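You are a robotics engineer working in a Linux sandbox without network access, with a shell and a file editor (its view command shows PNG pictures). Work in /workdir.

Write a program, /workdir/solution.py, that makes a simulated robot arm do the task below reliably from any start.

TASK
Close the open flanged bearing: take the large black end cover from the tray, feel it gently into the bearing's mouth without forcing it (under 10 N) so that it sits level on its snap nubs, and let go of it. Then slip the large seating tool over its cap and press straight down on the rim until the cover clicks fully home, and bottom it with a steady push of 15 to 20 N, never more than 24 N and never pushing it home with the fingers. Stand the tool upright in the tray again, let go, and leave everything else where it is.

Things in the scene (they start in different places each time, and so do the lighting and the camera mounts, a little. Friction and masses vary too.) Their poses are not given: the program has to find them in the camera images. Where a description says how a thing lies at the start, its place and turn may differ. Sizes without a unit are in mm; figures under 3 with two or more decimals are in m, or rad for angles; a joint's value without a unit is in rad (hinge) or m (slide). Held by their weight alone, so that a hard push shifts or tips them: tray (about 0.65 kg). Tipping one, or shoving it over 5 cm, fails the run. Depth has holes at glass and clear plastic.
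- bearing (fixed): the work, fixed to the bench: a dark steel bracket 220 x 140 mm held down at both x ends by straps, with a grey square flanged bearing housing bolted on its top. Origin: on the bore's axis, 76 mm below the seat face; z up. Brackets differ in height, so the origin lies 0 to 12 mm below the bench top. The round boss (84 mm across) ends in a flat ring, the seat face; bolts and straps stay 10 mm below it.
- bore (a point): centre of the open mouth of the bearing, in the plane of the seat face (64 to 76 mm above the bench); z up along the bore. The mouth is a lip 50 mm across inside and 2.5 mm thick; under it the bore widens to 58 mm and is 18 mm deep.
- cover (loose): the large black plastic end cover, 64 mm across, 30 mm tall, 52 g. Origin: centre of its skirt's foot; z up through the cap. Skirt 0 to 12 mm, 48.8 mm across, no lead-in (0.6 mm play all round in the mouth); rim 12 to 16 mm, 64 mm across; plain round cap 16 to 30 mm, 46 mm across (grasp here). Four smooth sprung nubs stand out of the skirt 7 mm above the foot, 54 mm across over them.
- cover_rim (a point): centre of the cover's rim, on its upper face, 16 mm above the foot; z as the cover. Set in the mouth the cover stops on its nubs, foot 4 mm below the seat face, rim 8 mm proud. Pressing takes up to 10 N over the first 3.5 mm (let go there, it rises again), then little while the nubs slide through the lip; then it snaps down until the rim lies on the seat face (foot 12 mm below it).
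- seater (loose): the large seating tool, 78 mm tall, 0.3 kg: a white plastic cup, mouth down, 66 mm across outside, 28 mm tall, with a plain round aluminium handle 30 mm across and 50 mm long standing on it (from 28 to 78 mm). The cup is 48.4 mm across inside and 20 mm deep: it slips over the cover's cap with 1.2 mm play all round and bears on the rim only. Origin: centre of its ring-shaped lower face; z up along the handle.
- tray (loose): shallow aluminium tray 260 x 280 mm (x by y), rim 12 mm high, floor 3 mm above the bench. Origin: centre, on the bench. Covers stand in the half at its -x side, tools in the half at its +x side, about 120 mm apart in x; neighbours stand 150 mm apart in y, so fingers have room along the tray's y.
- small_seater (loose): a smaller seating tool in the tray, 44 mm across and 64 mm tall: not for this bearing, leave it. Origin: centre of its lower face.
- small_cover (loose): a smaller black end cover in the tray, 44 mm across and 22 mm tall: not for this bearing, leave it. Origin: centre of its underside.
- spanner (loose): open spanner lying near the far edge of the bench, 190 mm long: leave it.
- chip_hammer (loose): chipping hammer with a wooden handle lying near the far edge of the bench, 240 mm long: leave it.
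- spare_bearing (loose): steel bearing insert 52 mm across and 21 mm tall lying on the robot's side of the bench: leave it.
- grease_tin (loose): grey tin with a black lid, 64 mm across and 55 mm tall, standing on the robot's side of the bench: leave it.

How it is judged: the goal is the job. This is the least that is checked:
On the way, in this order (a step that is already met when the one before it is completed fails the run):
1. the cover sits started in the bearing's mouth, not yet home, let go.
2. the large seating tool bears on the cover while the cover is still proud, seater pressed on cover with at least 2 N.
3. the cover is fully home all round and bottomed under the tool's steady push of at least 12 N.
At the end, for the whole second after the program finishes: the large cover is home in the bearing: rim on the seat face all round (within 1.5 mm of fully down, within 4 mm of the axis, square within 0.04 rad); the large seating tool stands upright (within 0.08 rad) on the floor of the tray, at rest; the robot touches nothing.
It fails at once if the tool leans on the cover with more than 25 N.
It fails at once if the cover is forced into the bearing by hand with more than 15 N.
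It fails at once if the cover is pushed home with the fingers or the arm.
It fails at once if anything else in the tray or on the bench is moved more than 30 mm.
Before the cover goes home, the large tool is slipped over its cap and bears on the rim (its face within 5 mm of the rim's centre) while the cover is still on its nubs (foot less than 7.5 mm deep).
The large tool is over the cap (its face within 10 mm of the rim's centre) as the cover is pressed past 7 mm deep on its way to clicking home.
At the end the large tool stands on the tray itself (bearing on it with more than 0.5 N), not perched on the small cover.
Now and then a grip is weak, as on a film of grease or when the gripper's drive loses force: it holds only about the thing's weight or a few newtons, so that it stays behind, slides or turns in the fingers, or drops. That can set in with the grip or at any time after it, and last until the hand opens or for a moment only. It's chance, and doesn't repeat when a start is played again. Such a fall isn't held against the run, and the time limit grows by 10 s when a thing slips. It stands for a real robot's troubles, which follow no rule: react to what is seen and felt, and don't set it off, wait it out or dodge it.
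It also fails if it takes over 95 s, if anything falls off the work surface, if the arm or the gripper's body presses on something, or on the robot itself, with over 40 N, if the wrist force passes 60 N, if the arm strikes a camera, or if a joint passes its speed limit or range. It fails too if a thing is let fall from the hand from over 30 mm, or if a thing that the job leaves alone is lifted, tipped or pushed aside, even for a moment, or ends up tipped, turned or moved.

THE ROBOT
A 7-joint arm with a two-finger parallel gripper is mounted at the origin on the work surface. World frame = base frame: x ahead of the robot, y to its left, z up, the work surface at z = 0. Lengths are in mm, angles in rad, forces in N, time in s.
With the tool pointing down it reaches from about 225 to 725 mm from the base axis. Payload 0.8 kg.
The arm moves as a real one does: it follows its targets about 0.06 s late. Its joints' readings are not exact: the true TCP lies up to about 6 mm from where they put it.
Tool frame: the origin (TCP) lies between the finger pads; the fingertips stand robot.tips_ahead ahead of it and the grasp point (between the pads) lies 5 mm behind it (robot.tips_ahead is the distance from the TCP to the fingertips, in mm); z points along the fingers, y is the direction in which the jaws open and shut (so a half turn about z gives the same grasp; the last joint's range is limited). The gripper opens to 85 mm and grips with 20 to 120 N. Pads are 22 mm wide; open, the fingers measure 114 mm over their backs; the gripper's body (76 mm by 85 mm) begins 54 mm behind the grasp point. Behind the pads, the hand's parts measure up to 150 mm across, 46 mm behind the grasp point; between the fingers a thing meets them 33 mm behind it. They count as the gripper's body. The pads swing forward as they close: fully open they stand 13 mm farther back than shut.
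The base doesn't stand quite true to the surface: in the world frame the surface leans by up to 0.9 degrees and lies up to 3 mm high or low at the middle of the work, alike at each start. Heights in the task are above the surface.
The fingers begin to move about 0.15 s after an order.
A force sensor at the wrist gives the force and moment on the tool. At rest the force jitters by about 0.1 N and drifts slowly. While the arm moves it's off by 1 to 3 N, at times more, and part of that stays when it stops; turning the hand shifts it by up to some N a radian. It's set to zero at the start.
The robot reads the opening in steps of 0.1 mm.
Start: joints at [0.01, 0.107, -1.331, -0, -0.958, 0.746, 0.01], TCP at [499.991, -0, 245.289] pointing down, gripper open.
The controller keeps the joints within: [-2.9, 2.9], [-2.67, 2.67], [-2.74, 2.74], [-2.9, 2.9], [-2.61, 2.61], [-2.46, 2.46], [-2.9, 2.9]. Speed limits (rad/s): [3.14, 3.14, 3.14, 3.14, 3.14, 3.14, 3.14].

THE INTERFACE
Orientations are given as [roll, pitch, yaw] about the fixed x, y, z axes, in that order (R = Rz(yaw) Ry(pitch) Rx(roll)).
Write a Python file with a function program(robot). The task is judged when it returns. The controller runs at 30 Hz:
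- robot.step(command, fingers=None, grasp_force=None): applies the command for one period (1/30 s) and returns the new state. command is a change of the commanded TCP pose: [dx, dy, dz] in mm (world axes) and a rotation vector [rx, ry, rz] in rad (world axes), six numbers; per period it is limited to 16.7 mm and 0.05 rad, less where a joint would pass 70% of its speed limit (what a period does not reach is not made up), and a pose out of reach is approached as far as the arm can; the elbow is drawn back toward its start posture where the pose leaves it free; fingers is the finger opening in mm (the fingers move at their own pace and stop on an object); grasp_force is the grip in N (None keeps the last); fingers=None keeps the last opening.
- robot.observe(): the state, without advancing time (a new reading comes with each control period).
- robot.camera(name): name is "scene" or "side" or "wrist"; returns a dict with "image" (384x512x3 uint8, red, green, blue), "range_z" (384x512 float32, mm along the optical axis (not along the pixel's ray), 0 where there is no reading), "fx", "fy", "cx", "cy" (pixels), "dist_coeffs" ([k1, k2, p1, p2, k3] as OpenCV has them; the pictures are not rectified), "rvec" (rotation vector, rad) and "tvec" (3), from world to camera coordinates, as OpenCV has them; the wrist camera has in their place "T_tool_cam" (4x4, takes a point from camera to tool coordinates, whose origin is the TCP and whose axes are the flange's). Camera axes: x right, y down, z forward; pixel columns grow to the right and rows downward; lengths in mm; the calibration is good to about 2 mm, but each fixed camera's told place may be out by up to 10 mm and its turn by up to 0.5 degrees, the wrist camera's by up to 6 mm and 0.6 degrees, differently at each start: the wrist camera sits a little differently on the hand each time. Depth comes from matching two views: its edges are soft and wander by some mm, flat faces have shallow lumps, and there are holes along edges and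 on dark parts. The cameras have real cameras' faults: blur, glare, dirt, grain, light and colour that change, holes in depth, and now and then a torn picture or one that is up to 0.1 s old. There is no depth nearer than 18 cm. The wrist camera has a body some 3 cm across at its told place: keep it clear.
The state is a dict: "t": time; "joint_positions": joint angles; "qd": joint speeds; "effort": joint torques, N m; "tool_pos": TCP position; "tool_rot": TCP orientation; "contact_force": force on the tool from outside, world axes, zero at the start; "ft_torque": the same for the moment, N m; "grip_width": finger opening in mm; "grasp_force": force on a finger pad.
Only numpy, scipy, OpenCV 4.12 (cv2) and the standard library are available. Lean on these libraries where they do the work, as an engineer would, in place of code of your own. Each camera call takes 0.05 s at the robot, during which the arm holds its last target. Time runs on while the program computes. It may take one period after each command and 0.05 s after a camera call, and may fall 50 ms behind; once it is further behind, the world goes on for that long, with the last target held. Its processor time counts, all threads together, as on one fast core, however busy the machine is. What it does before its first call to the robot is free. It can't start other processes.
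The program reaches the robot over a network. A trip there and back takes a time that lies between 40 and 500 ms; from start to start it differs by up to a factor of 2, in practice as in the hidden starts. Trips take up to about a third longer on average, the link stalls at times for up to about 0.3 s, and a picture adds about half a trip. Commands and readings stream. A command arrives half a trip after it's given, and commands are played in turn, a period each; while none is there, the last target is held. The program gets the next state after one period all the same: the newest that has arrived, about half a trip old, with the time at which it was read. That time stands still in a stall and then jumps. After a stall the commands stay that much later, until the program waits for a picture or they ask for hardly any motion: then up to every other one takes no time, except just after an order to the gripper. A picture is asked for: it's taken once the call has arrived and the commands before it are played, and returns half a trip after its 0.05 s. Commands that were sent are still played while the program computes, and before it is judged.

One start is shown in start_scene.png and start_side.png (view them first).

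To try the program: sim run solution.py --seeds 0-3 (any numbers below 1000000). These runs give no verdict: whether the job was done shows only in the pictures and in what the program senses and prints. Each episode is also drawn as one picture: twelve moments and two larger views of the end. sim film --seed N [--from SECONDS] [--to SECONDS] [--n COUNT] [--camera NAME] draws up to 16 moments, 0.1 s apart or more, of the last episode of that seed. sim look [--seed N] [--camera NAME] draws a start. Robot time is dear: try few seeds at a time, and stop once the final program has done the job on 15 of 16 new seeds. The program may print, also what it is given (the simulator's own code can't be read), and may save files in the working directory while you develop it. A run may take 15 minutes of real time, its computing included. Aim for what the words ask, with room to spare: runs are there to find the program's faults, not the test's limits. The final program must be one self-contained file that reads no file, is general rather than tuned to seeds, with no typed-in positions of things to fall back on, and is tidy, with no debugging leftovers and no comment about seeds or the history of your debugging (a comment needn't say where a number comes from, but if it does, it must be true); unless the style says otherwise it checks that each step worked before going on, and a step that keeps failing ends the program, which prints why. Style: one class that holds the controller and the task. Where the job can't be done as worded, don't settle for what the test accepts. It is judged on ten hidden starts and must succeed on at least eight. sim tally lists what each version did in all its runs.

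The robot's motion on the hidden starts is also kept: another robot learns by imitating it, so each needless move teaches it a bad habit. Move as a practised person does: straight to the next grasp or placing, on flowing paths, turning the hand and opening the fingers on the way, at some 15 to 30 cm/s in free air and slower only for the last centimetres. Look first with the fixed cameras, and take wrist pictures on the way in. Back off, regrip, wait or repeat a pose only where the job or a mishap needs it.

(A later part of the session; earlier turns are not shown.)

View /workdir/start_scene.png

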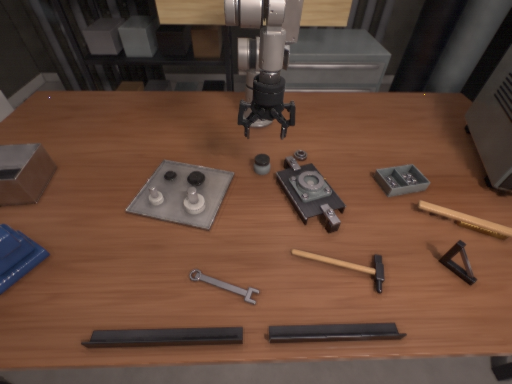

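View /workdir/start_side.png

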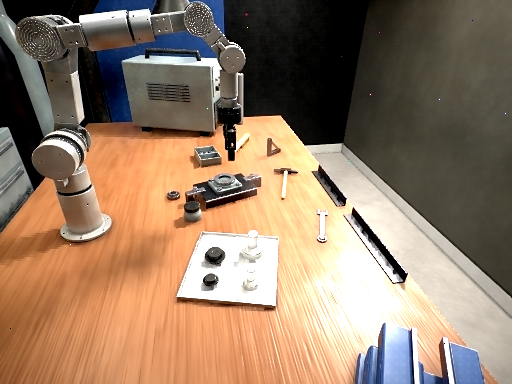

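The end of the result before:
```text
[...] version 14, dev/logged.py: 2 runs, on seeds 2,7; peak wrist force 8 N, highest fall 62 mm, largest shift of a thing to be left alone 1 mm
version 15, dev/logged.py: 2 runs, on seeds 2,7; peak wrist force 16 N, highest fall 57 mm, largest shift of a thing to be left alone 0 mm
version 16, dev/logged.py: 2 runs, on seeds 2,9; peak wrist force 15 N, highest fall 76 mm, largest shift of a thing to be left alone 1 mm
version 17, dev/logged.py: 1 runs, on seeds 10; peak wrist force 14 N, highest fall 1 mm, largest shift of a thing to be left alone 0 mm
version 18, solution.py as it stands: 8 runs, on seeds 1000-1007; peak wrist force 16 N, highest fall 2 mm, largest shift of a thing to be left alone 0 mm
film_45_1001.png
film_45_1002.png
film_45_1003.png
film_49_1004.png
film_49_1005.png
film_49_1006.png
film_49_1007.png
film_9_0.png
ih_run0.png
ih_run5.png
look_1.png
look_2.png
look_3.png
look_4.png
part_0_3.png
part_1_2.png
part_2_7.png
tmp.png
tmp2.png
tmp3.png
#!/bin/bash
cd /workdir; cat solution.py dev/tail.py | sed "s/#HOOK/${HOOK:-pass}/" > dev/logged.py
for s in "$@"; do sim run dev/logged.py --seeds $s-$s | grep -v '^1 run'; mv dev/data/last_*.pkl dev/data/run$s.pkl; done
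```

```bash
cd /workdir && sed -n 298,620p solution.py
```

View /workdir/pics/film_49_1004.png

```bash
cd /workdir && cat dev/tail.py; cat dev/plot.py; cat dev/stats.py
```

```text
            ring = ((radius >= inner) & (radius <= outer)).astype(np.float32)
            fits = seen * ((grid > base + low) & (grid < base + high))
            fitting, visible = (cv2.filter2D(cells, -1, ring / ring.sum(), borderType=cv2.BORDER_CONSTANT)
                                for cells in (fits, seen))
            score = score * (fitting + 0.01) / (visible + 0.06)
        return cv2.GaussianBlur(score, (0, 0), 3 / cell)

    def best_place(self, name, score, low, cell, base=0.0):
        if score.max() < 0.27:
            return None
        xy = low + (np.array(np.unravel_index(score.argmax(), score.shape)) + 0.5) * cell
        return np.r_[xy, self.bench(xy) + TRAY_FLOOR + base + SHAPES[name].height]

    def spot_from_afar(self, grids, name):
        """A thing's rough place from the fixed cameras, which may disagree by a cell or two."""
        scores = [cv2.dilate(self.match(grid, name, MAP_CELL), np.ones((3, 3))) for grid in grids]
        return self.best_place(name, cv2.GaussianBlur(np.mean(scores, axis=0), (0, 0), 1), MAP_LOW, MAP_CELL)

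    def spot_from_above(self, points, name, around, reach, bases):
        """A thing's rough place in a wrist cloud, standing at any of some heights."""
        low, cell = around[:2] - reach, 2.0
        grid = self.height_map(points, low, low + 2 * reach, cell)
        score, base = max(((self.match(grid, name, cell, base), base) for base in bases),
                          key=lambda pair: pair[0].max())
        return self.best_place(name, score, low, cell, base)

    @staticmethod
    def edge_points(local, centre, depth, radius, side):
        """In each direction, the last point of a flat face before one of its round edges."""
        offset = local[abs(local[:, 2] + depth) < 1.5, :2] - centre
        beyond = side * (np.linalg.norm(offset, axis=1) - radius)
        offset, beyond = offset[abs(beyond) < 4], beyond[abs(beyond) < 4]
        sector = np.floor(np.arctan2(offset[:, 1], offset[:, 0]) * 24 / np.pi)
        order = np.argsort(-beyond)
        return centre + offset[order[np.unique(sector[order], return_index=True)[1]]]

    def fit_circles(self, local, edges):
        """The common centre of two round edges and how much wider each looks, or None."""
        radii, centre = np.array([radius for _, radius, _ in edges]), np.zeros(2)
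        for _ in range(2):
            rings = [self.edge_points(local, centre, *edge) for edge in edges]
            points, which = np.vstack(rings), np.repeat([0, 1], [len(ring) for ring in rings])
            fit = least_squares(
                lambda x: np.r_[np.linalg.norm(points - x[:2], axis=1) - (radii + x[2:])[which], x[2:]],
                np.r_[centre, 0, 0], loss="cauchy", f_scale=0.3)
            centre = fit.x[:2]
        return (centre, fit.x[2:]) if np.sum(abs(fit.fun) < 0.6) >= max(30, 0.6 * len(points)) else None

    def measure(self, points, name, guess):
        """An upright thing's exact place and lean from a wrist cloud, or None."""
        shape = SHAPES[name]
        base = guess[2] - self.bench(guess) - TRAY_FLOOR - shape.height
        top = self.spot_from_above(points, name, guess, 90, base + np.array([-6, 0, 6]))
        if top is None:
            return None
        radius = np.linalg.norm(points[:, :2] - top[:2], axis=1)
        face = points[(radius >= shape.face[0]) & (radius < shape.face[1])]
        if len(face) < 100:
            return None
        plane = self.fit_plane(face, np.median(face[:, 2]), (4, 2, 1))
        top[2] = self.bench(top, plane)
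        lean = np.array([plane[1], -plane[0]])
        if np.linalg.norm(lean - self.lean) < LEVEL:
            lean = self.lean
        frame = Rotation.from_rotvec([*lean, 0])
        circles = self.fit_circles((points[radius < 55] - top) @ frame.as_matrix(), shape.edges)
        if circles is None:
            return None
        centre, wider = circles
        if name == "cover" and wider[0] > 0.6:      # upside down it shows its skirt, wider than its cap
            return None
        return top + frame.apply([*centre, 0]), lean

    def unexplained(self, points):
        """The points, as high as a fallen tool, that belong to nothing known."""
        height = points[:, 2] - self.bench(points)
        points = points[(height > 14) & (height < 80)]
        return points[KDTree(self.obstacles("seater")[0]).query(points[:, :2])[0] > 8]

    def measure_fallen(self, points, around):
        """The foot of the tool lying on its side, and the heading and droop of its axis, or None."""
        points = self.unexplained(points[np.linalg.norm(points[:, :2] - around[:2], axis=1) < 80])
        if len(points) < 300:
            return None
        points = points[::len(points) // 250]

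        def off_surface(x):     # each point's distance from a hollow cup with a handle on it
            local = Rotation.from_euler("ZY", x[3:]).inv().apply(points - x[:3])
            along, radius = local[:, 0], np.hypot(local[:, 1], local[:, 2])
            cup = np.maximum(radius - CUP_RADIUS, abs(along - 14) - 14)
            hollow = np.maximum(radius - 24.2, along - 20)
            handle = np.maximum(radius - 15, abs(along - 53) - 25)
            return np.minimum(np.maximum(cup, -hollow), handle)

        x, y = np.median(points[:, :2], axis=0)
        starts = [(x - 25 * np.cos(heading), y - 25 * np.sin(heading), self.bench(around) + 40, heading, 0.35)
                  for heading in np.arange(8) * np.pi / 4]
        fit = min((least_squares(off_surface, start, loss="cauchy", x_scale=[40, 40, 40, 1, 1], max_nfev=30)
                   for start in starts), key=lambda fit: fit.cost)
        return fit.x if np.mean(abs(fit.fun) < 2) > 0.6 and -0.1 < fit.x[4] < 0.7 else None

    # ------------------------------------------------------------------ outlines in wrist pictures

    @staticmethod
    def arcs(outline):
        """Points on an outline's arcs, from the thing's foot, in tool axes."""
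        arcs = []
        for radius, level, first, last in outline:
            angle = np.linspace(first, last, 24)
            arcs.append(np.c_[radius * np.cos(angle), radius * np.sin(angle), np.full(len(angle), -level)])
        return np.array(arcs)

    @staticmethod
    def edge_strength(view, curves):
        """How sharply the picture changes across curves[candidate, curve, point, xyz in tool axes]."""
        if "gradient" not in view:
            smooth = cv2.GaussianBlur(cv2.medianBlur(view["image"], 3).astype(np.float32), (0, 0), 1)
            view["gradient"] = [cv2.Sobel(np.sqrt(smooth + 4), -1, *order) for order in ((1, 0), (0, 1))]
        mount, count = np.asarray(view["T_tool_cam"]), len(curves)
        x, y, z = ((curves.reshape(-1, 3) - mount[:3, 3]) @ mount[:3, :3]).T
        u = (x / z * view["fx"] + view["cx"]).astype(np.float32).reshape(curves.shape[:3])
        v = (y / z * view["fy"] + view["cy"]).astype(np.float32).reshape(curves.shape[:3])
        du, dv = (np.gradient(part, axis=2).reshape(count, -1, 1) for part in (u, v))
        gu, gv = (cv2.remap(part, u.reshape(count, -1), v.reshape(count, -1), cv2.INTER_LINEAR)
                  for part in view["gradient"])
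        across = (gu * dv - gv * du) / np.hypot(du, dv)
        return np.mean(np.einsum("ijk,ijk->ij", across, across) ** 0.25, axis=1)

    def fit_outline(self, views, curves_for, low, high, counts):
        """The parameters between low and high whose curves lie best on the pictures' edges."""
        for _ in range(2):
            grid = np.stack(np.meshgrid(*map(np.linspace, low, high, counts)), axis=-1).reshape(-1, len(low))
            curves = curves_for(grid)
            best = grid[sum(self.edge_strength(view, curves) for view in views).argmax()]
            cell = np.subtract(high, low) / np.subtract(counts, 1)
            low, high, counts = best - 1.2 * cell, best + 1.2 * cell, [11] * len(low)
        return best

    def calibrate_by_pads(self, view):
        """Find where the wrist camera sits from the wide open pads in its pictures."""
        self.pad_views.append(view)
        tip, half, inner = self.robot.tips_ahead - 13, 10.3, view["opening"] / 2
        outer = inner + 8
        lines = [((half, inner + 1.5, tip), (half, outer - 1, tip)),
                 ((half - 4, inner, tip), (4 - half, inner, tip)),
                 ((-half, inner, tip - 4), (-half, inner, tip - 26)),
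                 ((half, outer, tip - 2), (half, outer, tip - 10))]
        pads = np.array([np.linspace(*line, 7) * [1, side, 1] for line in lines for side in (-1, 1)])
        self.camera_shift = self.fit_outline(self.pad_views, lambda shifts: pads - shifts[:, None, None],
                                             [-8] * 3, [8] * 3, [17] * 3)

    def calibrate_by_cover(self, top):
        """Find the wrist camera's sideways error: the cover, measured from above, is now at the pads."""
        view = self.picture("wrist")
        rotation, tcp = view["hand"]
        foot = rotation.inv().apply(top - tcp) + SHAPES["cover"].height * UP
        arcs = self.arcs(STANDING_COVER_OUTLINE) + foot - self.camera_shift
        miss = self.fit_outline([view], lambda shifts: arcs + shifts[:, None, None], [-3] * 3, [3] * 3, [13] * 3)
        self.camera_drift = float(np.clip(miss[1], -2, 2)) / LOOK_UP

    def slip_in_hand(self, view):
        """How far the held thing has slid out along the pads, swung between them, and moved its foot aside."""
        shape = SHAPES[self.held]
        x, y, z = np.moveaxis(self.arcs(shape.outline) + self.in_hand, -1, 0)

        def curves_for(grid):
            ahead, slide, swing = grid.T[..., None, None]
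            moved = x * np.cos(swing) + z * np.sin(swing) + ahead, y, z * np.cos(swing) - x * np.sin(swing) + slide
            return np.stack(np.broadcast_arrays(*moved), axis=-1) - self.camera_shift

        reach = shape.height - shape.hang + self.robot.tips_ahead
        ahead, slide, swing = self.fit_outline([view], curves_for,
                                               [-0.6, -4, -0.3], [0.6, reach, 0.3], [3, 25, 31])
        return slide, abs(swing), abs(ahead + swing * self.in_hand[2])

    # ------------------------------------------------------------------ finding things

    def obstacles(self, without):
        """Positions and heights of what stands on the bench, but for one thing."""
        xy, height = self.relief
        angle = np.linspace(0, 2 * np.pi, 12, endpoint=False)
        for name in ("cover", "seater"):
            top = self.place[name]
            if name != without and top is not None:
                xy = np.vstack([xy, top[:2] + 28 * np.c_[np.cos(angle), np.sin(angle)]])
                height = np.r_[height, np.full(len(angle), top[2] - self.bench(top))]
        return xy, height

    def roomiest_yaw(self, name, top):
        """The least turn of the hand that keeps it clear of a thing's neighbours at the grasp."""
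        shape, (xy, height) = SHAPES[name], self.obstacles(name)
        tips = top[2] - self.bench(top) - shape.height + shape.hang - self.robot.tips_ahead
        distance = np.linalg.norm(xy - top[:2], axis=1)
        keep = (distance > 40) & (distance < 130) & (height > tips - 6)
        offset, above = xy[keep] - top[:2], height[keep] - tips
        half_long = np.interp(above, [15, 50], [(shape.width + FINGER_ROOM) / 2 + 15, 72])
        half_wide = np.interp(above, [20, 65], [13, 40])

        def merit(yaw):
            wide, long = abs(offset @ Rotation.from_euler("z", yaw).as_matrix()[:2, :2]).T
            gap = np.hypot(np.maximum(wide - half_wide, 0), np.maximum(long - half_long, 0))
            return gap.min(initial=20) - 0.05 * np.sum(gap == 0) - 8 * abs(yaw - self.pose[5])

        return max(np.linspace(-1.5, 1.5, 31), key=merit)

    def look(self, name, yaw, lift=0.0, fingers=None):
        """Go to see a thing with the wrist camera.  Returns its place and lean or None, and the view."""
        guess = self.place[name]
        goal = self.pose_over(guess, LOOK_UP + (self.in_hand[2] if self.held else 0.0), yaw, LOOK_BACK)
        if np.linalg.norm(goal[:3] - self.pose[:3]) > 8 or abs(yaw - self.pose[5]) > 0.05:
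            if not self.move(self.route(goal, lift), fingers):
                return None, None
            self.settle()
        for _ in range(3):
            view = self.picture("wrist")
            if len(self.pad_views) < 2 and view["opening"] > 84:
                self.calibrate_by_pads(view)
            found = self.measure(self.cloud(view), name, guess)
            if found:
                break
        return found, view

    def search(self, name):
        """Look for a lost thing from higher up, and failing that with the fixed cameras."""
        around = np.r_[self.last_seen[:2], self.bench(self.last_seen)]
        self.move(self.route(self.pose_over(around, 175 + SHAPES[name].height, self.pose[5], LOOK_BACK)), 85)
        self.settle()
        place = self.spot_from_above(self.cloud(self.picture("wrist")), name, around, 180, np.arange(0, 90, 6))
        if place is None:
            grids, _ = self.fixed_maps()
            place = self.spot_from_afar(grids, name)
            if place is None and name == "seater" and (lying := self.find_fallen(grids)) is not None:
                place = self.stand_up(lying)
        return place

    def find_fallen(self, grids):
        """Go to see what has newly come to lie on the bench.  Returns the tool's pose once it lies still."""
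        cells = np.indices(grids[0].shape).reshape(2, -1).T
        xy = MAP_LOW + (cells + 0.5) * MAP_CELL
        points = self.unexplained(np.c_[xy, self.bench(xy) + cv2.medianBlur(np.maximum(*grids), 3).ravel()])
        if len(points) < 40:
            return None
        around = points[KDTree(points[:, :2]).query_ball_point(points[:, :2], 40, return_length=True).argmax()]
        around[2] = self.bench(around)
        self.move(self.route(self.pose_over(around, 160, self.pose[5], LOOK_BACK)),
                  SHAPES["seater"].width + FINGER_ROOM)
        before = None
        for _ in range(8):
            self.settle()
            lying = self.measure_fallen(self.cloud(self.picture("wrist")), around)
            if lying is not None and before is not None and np.linalg.norm(lying[:3] - before[:3]) < 1.5:
                return lying
            before = lying
        return None

    def locate(self, name, yaw=None):
        """Bring the open hand over a thing, turned to grasp it.  Returns its place and lean, or None."""
        if self.place[name] is None:
            self.place[name] = self.search(name)
        guess, shape = self.place[name], SHAPES[name]
        if guess is None:
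            return None
        between_fingers = np.linalg.norm(self.pose[:3] - guess) < 45
        found, _ = self.look(name, self.roomiest_yaw(name, guess) if yaw is None else yaw,
                             lift=shape.height - shape.hang + 20 if between_fingers else 0.0,
                             fingers=shape.width + FINGER_ROOM if len(self.pad_views) > 1 else 85)
        self.place[name], self.last_seen = found[0] if found else None, guess
        return found

    # ------------------------------------------------------------------ handling

    def grasp(self, name, top, lean):
        """Come down from the look and take hold of a thing.  False if the fingers do not hold it."""
        shape, yaw = SHAPES[name], self.pose[5]
        self.move([(self.pose_over(top, 22, yaw, lean=lean), FAST),
                   (self.pose_over(top, shape.hang - shape.height, yaw, lean=lean), NEAR)], shape.width + FINGER_ROOM)
        if name == "cover" and self.camera_drift is None:
            self.settle()
            self.calibrate_by_cover(top)
        foot = self.pose_over(top, -shape.height, yaw, lean=lean)[:3]
        self.tray_spot.setdefault(name, (foot, yaw))
        return any(self.close_fingers(name, foot) for _ in range(2))

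    def close_fingers(self, name, foot):
        """Close on a thing and note where its foot is in the hand.  Opens again on a miss or a weak grip."""
        shape = SHAPES[name]
        for count in range(45):
            self.step(fingers=max(shape.width + FINGER_ROOM - 3 * (count + 1), shape.width - 12), grip=shape.grip)
            rotation, tcp = self.hand()
            offset, width = rotation.inv().apply(foot - tcp), self.state["grip_width"]
            if count == 0 or width > shape.width:
                ahead = offset[0]       # once the pads touch it, the thing moves with the hand
            if width < shape.width - 0.7 and np.ptp(self.readings("grip_width", 3)) < 0.2 and not self.stalled():
                break
        if not shape.width - 5 < width < shape.width + 1 or self.state["grasp_force"] < shape.grip / 3:
            print(f"no firm grip on the {name}")
            self.open_fingers(name)
            return False
        self.held, self.in_hand = name, np.array([ahead, 0, offset[2]])
        self.zero = self.zero - shape.weight * UP
        return True

    def open_fingers(self, name):
        for _ in range(30):
            self.step(fingers=SHAPES[name].width + FINGER_ROOM)
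            if self.state["grip_width"] > SHAPES[name].width + 5:
                return

    def let_go(self, foot):
        """Release the held thing, which stands with its foot at a point."""
        name, self.held = self.held, None
        if name:
            self.place[name] = foot + SHAPES[name].height * UP
            self.open_fingers(name)

    def feel_in(self, entry, yaw, tilt, offset, travel):
        """Feel the held thing into, or over, a round mate, at most travel deep.  Returns the depth reached.

        If it is tilted, its low side passes the mate's edge first and guides the rest.  It starts
        offset along the hand's x axis, so that the low side is clear, is drawn the other way if it
        catches, and is set upright once it has entered.
        """
        ahead = np.array([np.cos(yaw), np.sin(yaw), 0])
```

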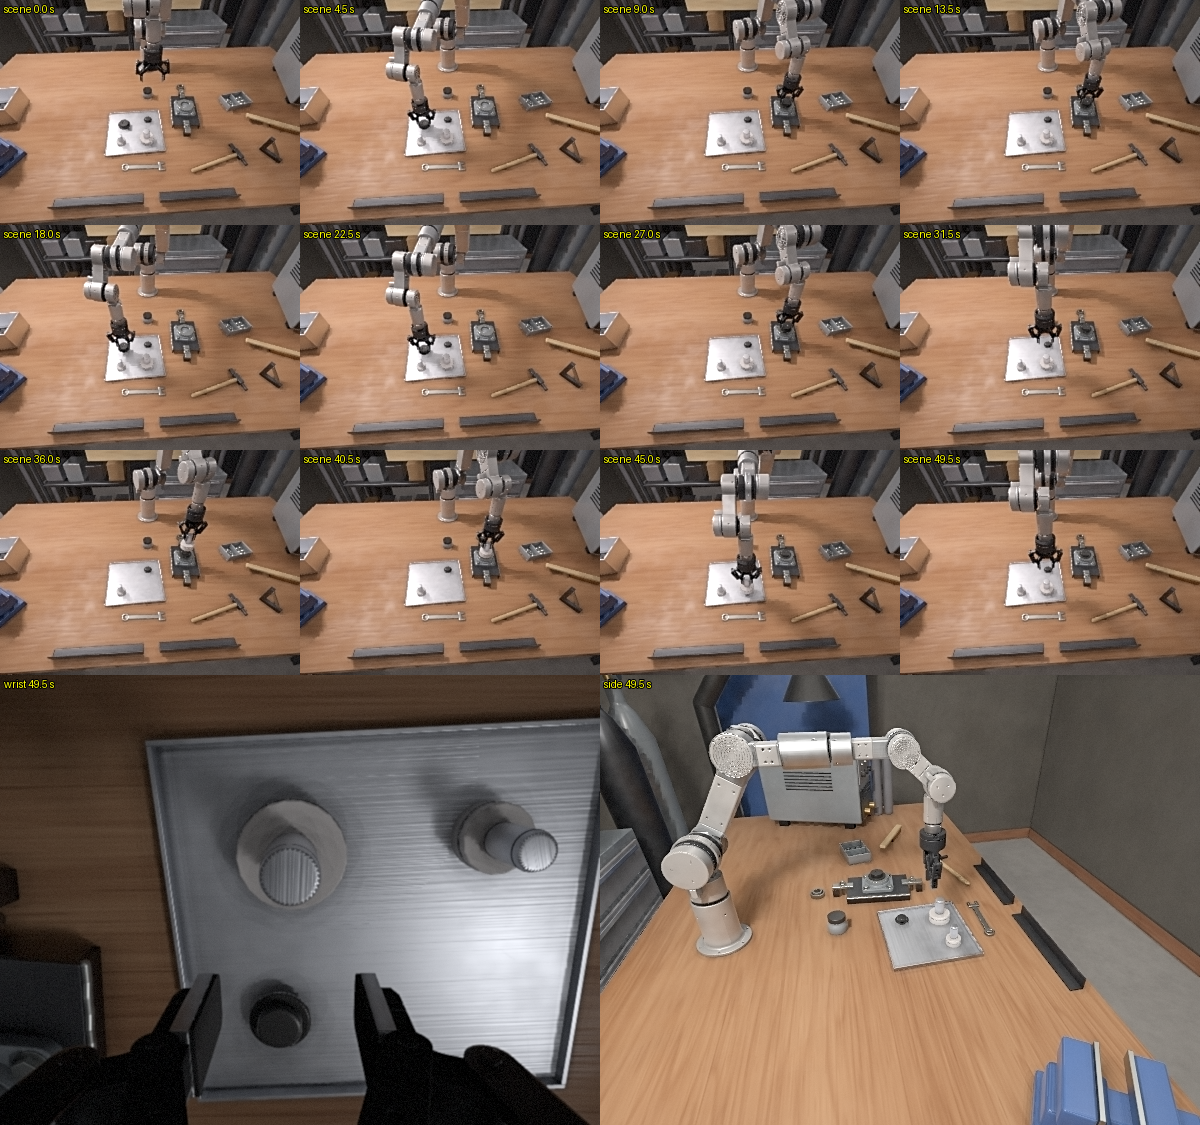

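```text


import pickle as _pk, sys as _sys, time as _time
class _Spy:
    def __init__(s,r): s.r=r; s.tips_ahead=r.tips_ahead; s.log=[]; s.pics=[]; s.c=None
    def observe(s): return s.r.observe()
    def tag(s):
        f=_sys._getframe(2); names=[]
        while f and len(names)<6: names.append(f.f_code.co_name); f=f.f_back
        names=[n for n in names if n not in('step','picture','attempt','run','program','<lambda>')]
        return '<'.join(names[:2])
    drops=[]
    until=-1
    def step(s,cmd,f=None,g=None):
        c=s.c; t=c.state['t']
        if s.drops and c.held==s.drops[0][0] and c.cover_home==s.drops[0][2] and np.linalg.norm(c.pose[:2]-(c.place['bore'] if c.cover_home else c.place[c.held])[:2])>s.drops[0][1]:
            s.w=SHAPES[c.held].width; s.slide=s.drops[0][1]<0; s.drops=s.drops[1:]; s.until=t+(.42 if s.slide else .2); print('   DROP',t,c.pose[:3]); f=s.w+3
        elif s.until>0 and t>s.until: s.until=-1; f=s.w-12
        st=s.r.step(cmd,f,g); s.log.append(dict(st,cmd=s.c.pose[:3]+cmd[:3],tag=s.tag(),zero=s.c.zero,held=s.c.held)); return st
    def camera(s,n):
        c=s.r.camera(n); st=s.r.observe(); s.pics.append(dict(c,cam=n,name='%s %.1f %s'%(n,st['t'],s.tag()),st=st,shift=s.c.camera_shift,held=s.c.held,plane=getattr(s.c,'plane',None))); return c
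def _wrap(c,name,fmt):
    f=getattr(c,name)
    def g(*a,**k):
        r=f(*a,**k); print('   %.1f %s'%(c.state['t'],name),*[np.round(x,2) if x is not None else None for x in fmt(r,a)]); return r
    setattr(c,name,g)
def _inject(c,errs):
    f=c.feel_in; errs=list(errs); cur={}
    def g(entry,yaw,tilt,offset,travel):
        if offset in (0.0,-1.0): cur['e']=np.array(errs.pop(0)) if errs else np.zeros(3); print('   INJECT',cur['e'])
        return f(entry+cur['e'],yaw,tilt,offset,travel)
    c.feel_in=g
def program(robot):
    spy=_Spy(robot); c=spy.c=BearingCloser(spy)
    np.set_printoptions(precision=2,suppress=True,linewidth=200)
    _wrap(c,'feel_in',lambda r,a:(r,c.foot()-a[0]))
    _wrap(c,'slip_in_hand',lambda r,a:r)
    _wrap(c,'press',lambda r,a:(c.foot()-c.place['bore'],c.force()))
    _wrap(c,'in_mouth',lambda r,a:(a[0]-c.place['bore'],c.camera_shift,(c.camera_drift or 0)*70,c.pose[5]))
    _wrap(c,'fit_circles',lambda r,a:(r and r[1],))
    _wrap(c,'find_fallen',lambda r,a:(r,))
    _wrap(c,'stand_up',lambda r,a:(r,))
    #HOOK
    try:
        spy.c.run(); spy.camera('scene'); spy.camera('side')
        if c.tool_back and globals().get('ENDLOOK'):
            c.place['cover']=c.place['bore']+18*UP; r,v=c.look('cover',c.bearing_yaw); W=c.cloud(v); q=np.linalg.norm(W[:,:2]-r[0][:2],axis=1)
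            a=c.fit_plane(W[(q>8)&(q<20)],r[0][2],(4,2,1)); b=c.fit_plane(W[(q>35)&(q<40)],r[0][2]-18,(4,2,1))
            print('   END cap over seat %.2f tilt %.3f off-axis'%(c.bench(r[0],a)-c.bench(r[0],b),np.linalg.norm(a[:2]-b[:2])),(r[0]-c.place['bore'])[:2])
    finally: _pk.dump(dict(log=spy.log,pics=spy.pics),open('/workdir/dev/data/last_%d.pkl'%(_time.time()*1000),'wb'))
import numpy as np,cv2
def plot(series,t,path='pics/tmp2.png',W=1800,H=230,marks=()):
    out=[]
    cols=[(200,0,0),(0,140,0),(0,0,220),(0,150,200),(150,0,150)]
    for name,Y in series:
        Y=np.array(Y,float).reshape(len(t),-1); im=np.full((H,W,3),255,np.uint8); lo,hi=Y.min(),Y.max(); hi=max(hi,lo+1e-6)
        X=60+(t-t[0])/(t[-1]-t[0])*(W-70)
        st=10**np.floor(np.log10((hi-lo)/2.5)); st*= 5 if (hi-lo)/st>20 else 2 if (hi-lo)/st>9 else 1
        f=lambda y:H-15-(y-lo)/(hi-lo)*(H-30)
        for g in np.arange(np.ceil(lo/st)*st,hi,st): cv2.line(im,(60,int(f(g))),(W,int(f(g))),(220,)*3); cv2.putText(im,'%.4g'%round(g,5),(0,int(f(g))+4),0,.4,(0,0,0))
        ts=1 if t[-1]-t[0]>6 else .25
        for g in np.arange(np.ceil(t[0]),t[-1],ts): x=int(np.interp(g,t,X)); cv2.line(im,(x,0),(x,H),(230,)*3); cv2.putText(im,'%g'%g,(x,H-2),0,.4,(0,0,0))
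        for tm,lab in marks:
            if t[0]<=tm<=t[-1]: x=int(np.interp(tm,t,X)); cv2.line(im,(x,0),(x,H),(150,150,255)); cv2.putText(im,lab,(x+2,26),0,.4,(0,0,200))
        for i in range(Y.shape[1]): cv2.polylines(im,[np.c_[X,f(Y[:,i])].astype(np.int32)],False,cols[i],1,cv2.LINE_AA)
        cv2.putText(im,name,(70,12),0,.5,(0,0,0)); out.append(im)
    cv2.imwrite(path,np.vstack(out))
if __name__=='__main__':
    import sys,pickle
    d=pickle.load(open(sys.argv[1],'rb')); L=d['log']
    if len(sys.argv)>2: L=[l for l in L if float(sys.argv[2])<=l['t']<=float(sys.argv[3])]
    g=lambda k:np.array([l[k] for l in L]); t=g('t'); P=g('tool_pos');C=g('cmd')
    marks=[(b['t'],b['tag'].split('<')[0]) for a,b in zip(L,L[1:]) if a['tag']!=b['tag']]
    plot([('z pos,cmd',np.clip(np.c_[P[:,2],C[:,2]],0,P[:,2].min()+(float(sys.argv[4]) if len(sys.argv)>4 else 22))),('xy-med',np.clip(np.c_[P[:,:2]-np.median(C[:,:2],0),C[:,:2]-np.median(C[:,:2],0)],-30,30)),('pos-cmd (clipped)',np.clip(P-C,-3,3)),('force-zero',g('contact_force')-g('zero')),('grip',np.c_[g('grip_width'),g('grasp_force')]),('tilt',np.c_[np.mod(g('tool_rot')[:,0],2*np.pi)-np.pi,g('tool_rot')[:,1]])],t,marks=marks)
import pickle,sys,numpy as np
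for r in sys.argv[1:]:
    d=pickle.load(open('dev/data/run%s.pkl'%r,'rb')); L=d['log']
    F=np.array([l['contact_force']-l['zero'] for l in L]); t=np.array([l['t'] for l in L]); tag=[l['tag'] for l in L]; held=[l['held'] for l in L]
    sel=lambda f:np.array([f(a,b) for a,b in zip(tag,held)])
    c=sel(lambda a,b:b=='cover' and 'feel_in' in a.split('<')[0]); s=sel(lambda a,b:b=='seater' and 'feel_in' in a.split('<')[0]); p=sel(lambda a,b:a.startswith('press<'))
    if not p.any(): continue
    fp=F[p,2]; k=np.argmax((np.maximum.accumulate(fp)-fp)>2.5)
    dt=np.diff(t); stall=(dt<=0)
    run=max(len(x) for x in ''.join('1' if s_ else '0' for s_ in stall).split('0'))
    print('%s T %.1f cover max|F| %.1f Fz %.1f (%.1fs) tool entry %.1f (%.1fs) snap %.1f press max %.1f |F| %.1f in 15-20 for %.2fs; stalls %d longest %d; pics %d'%(r,t[-1],np.linalg.norm(F[c],axis=1).max(),F[c,2].max(),c.sum()/30,F[s,2].max(),s.sum()/30,fp[:k+1].max(),fp.max(),np.linalg.norm(F[p],axis=1).max(),((fp>15)&(fp<20)).sum()/30,(np.diff(stall.astype(int))>0).sum(),run,len(d['pics'])))
```

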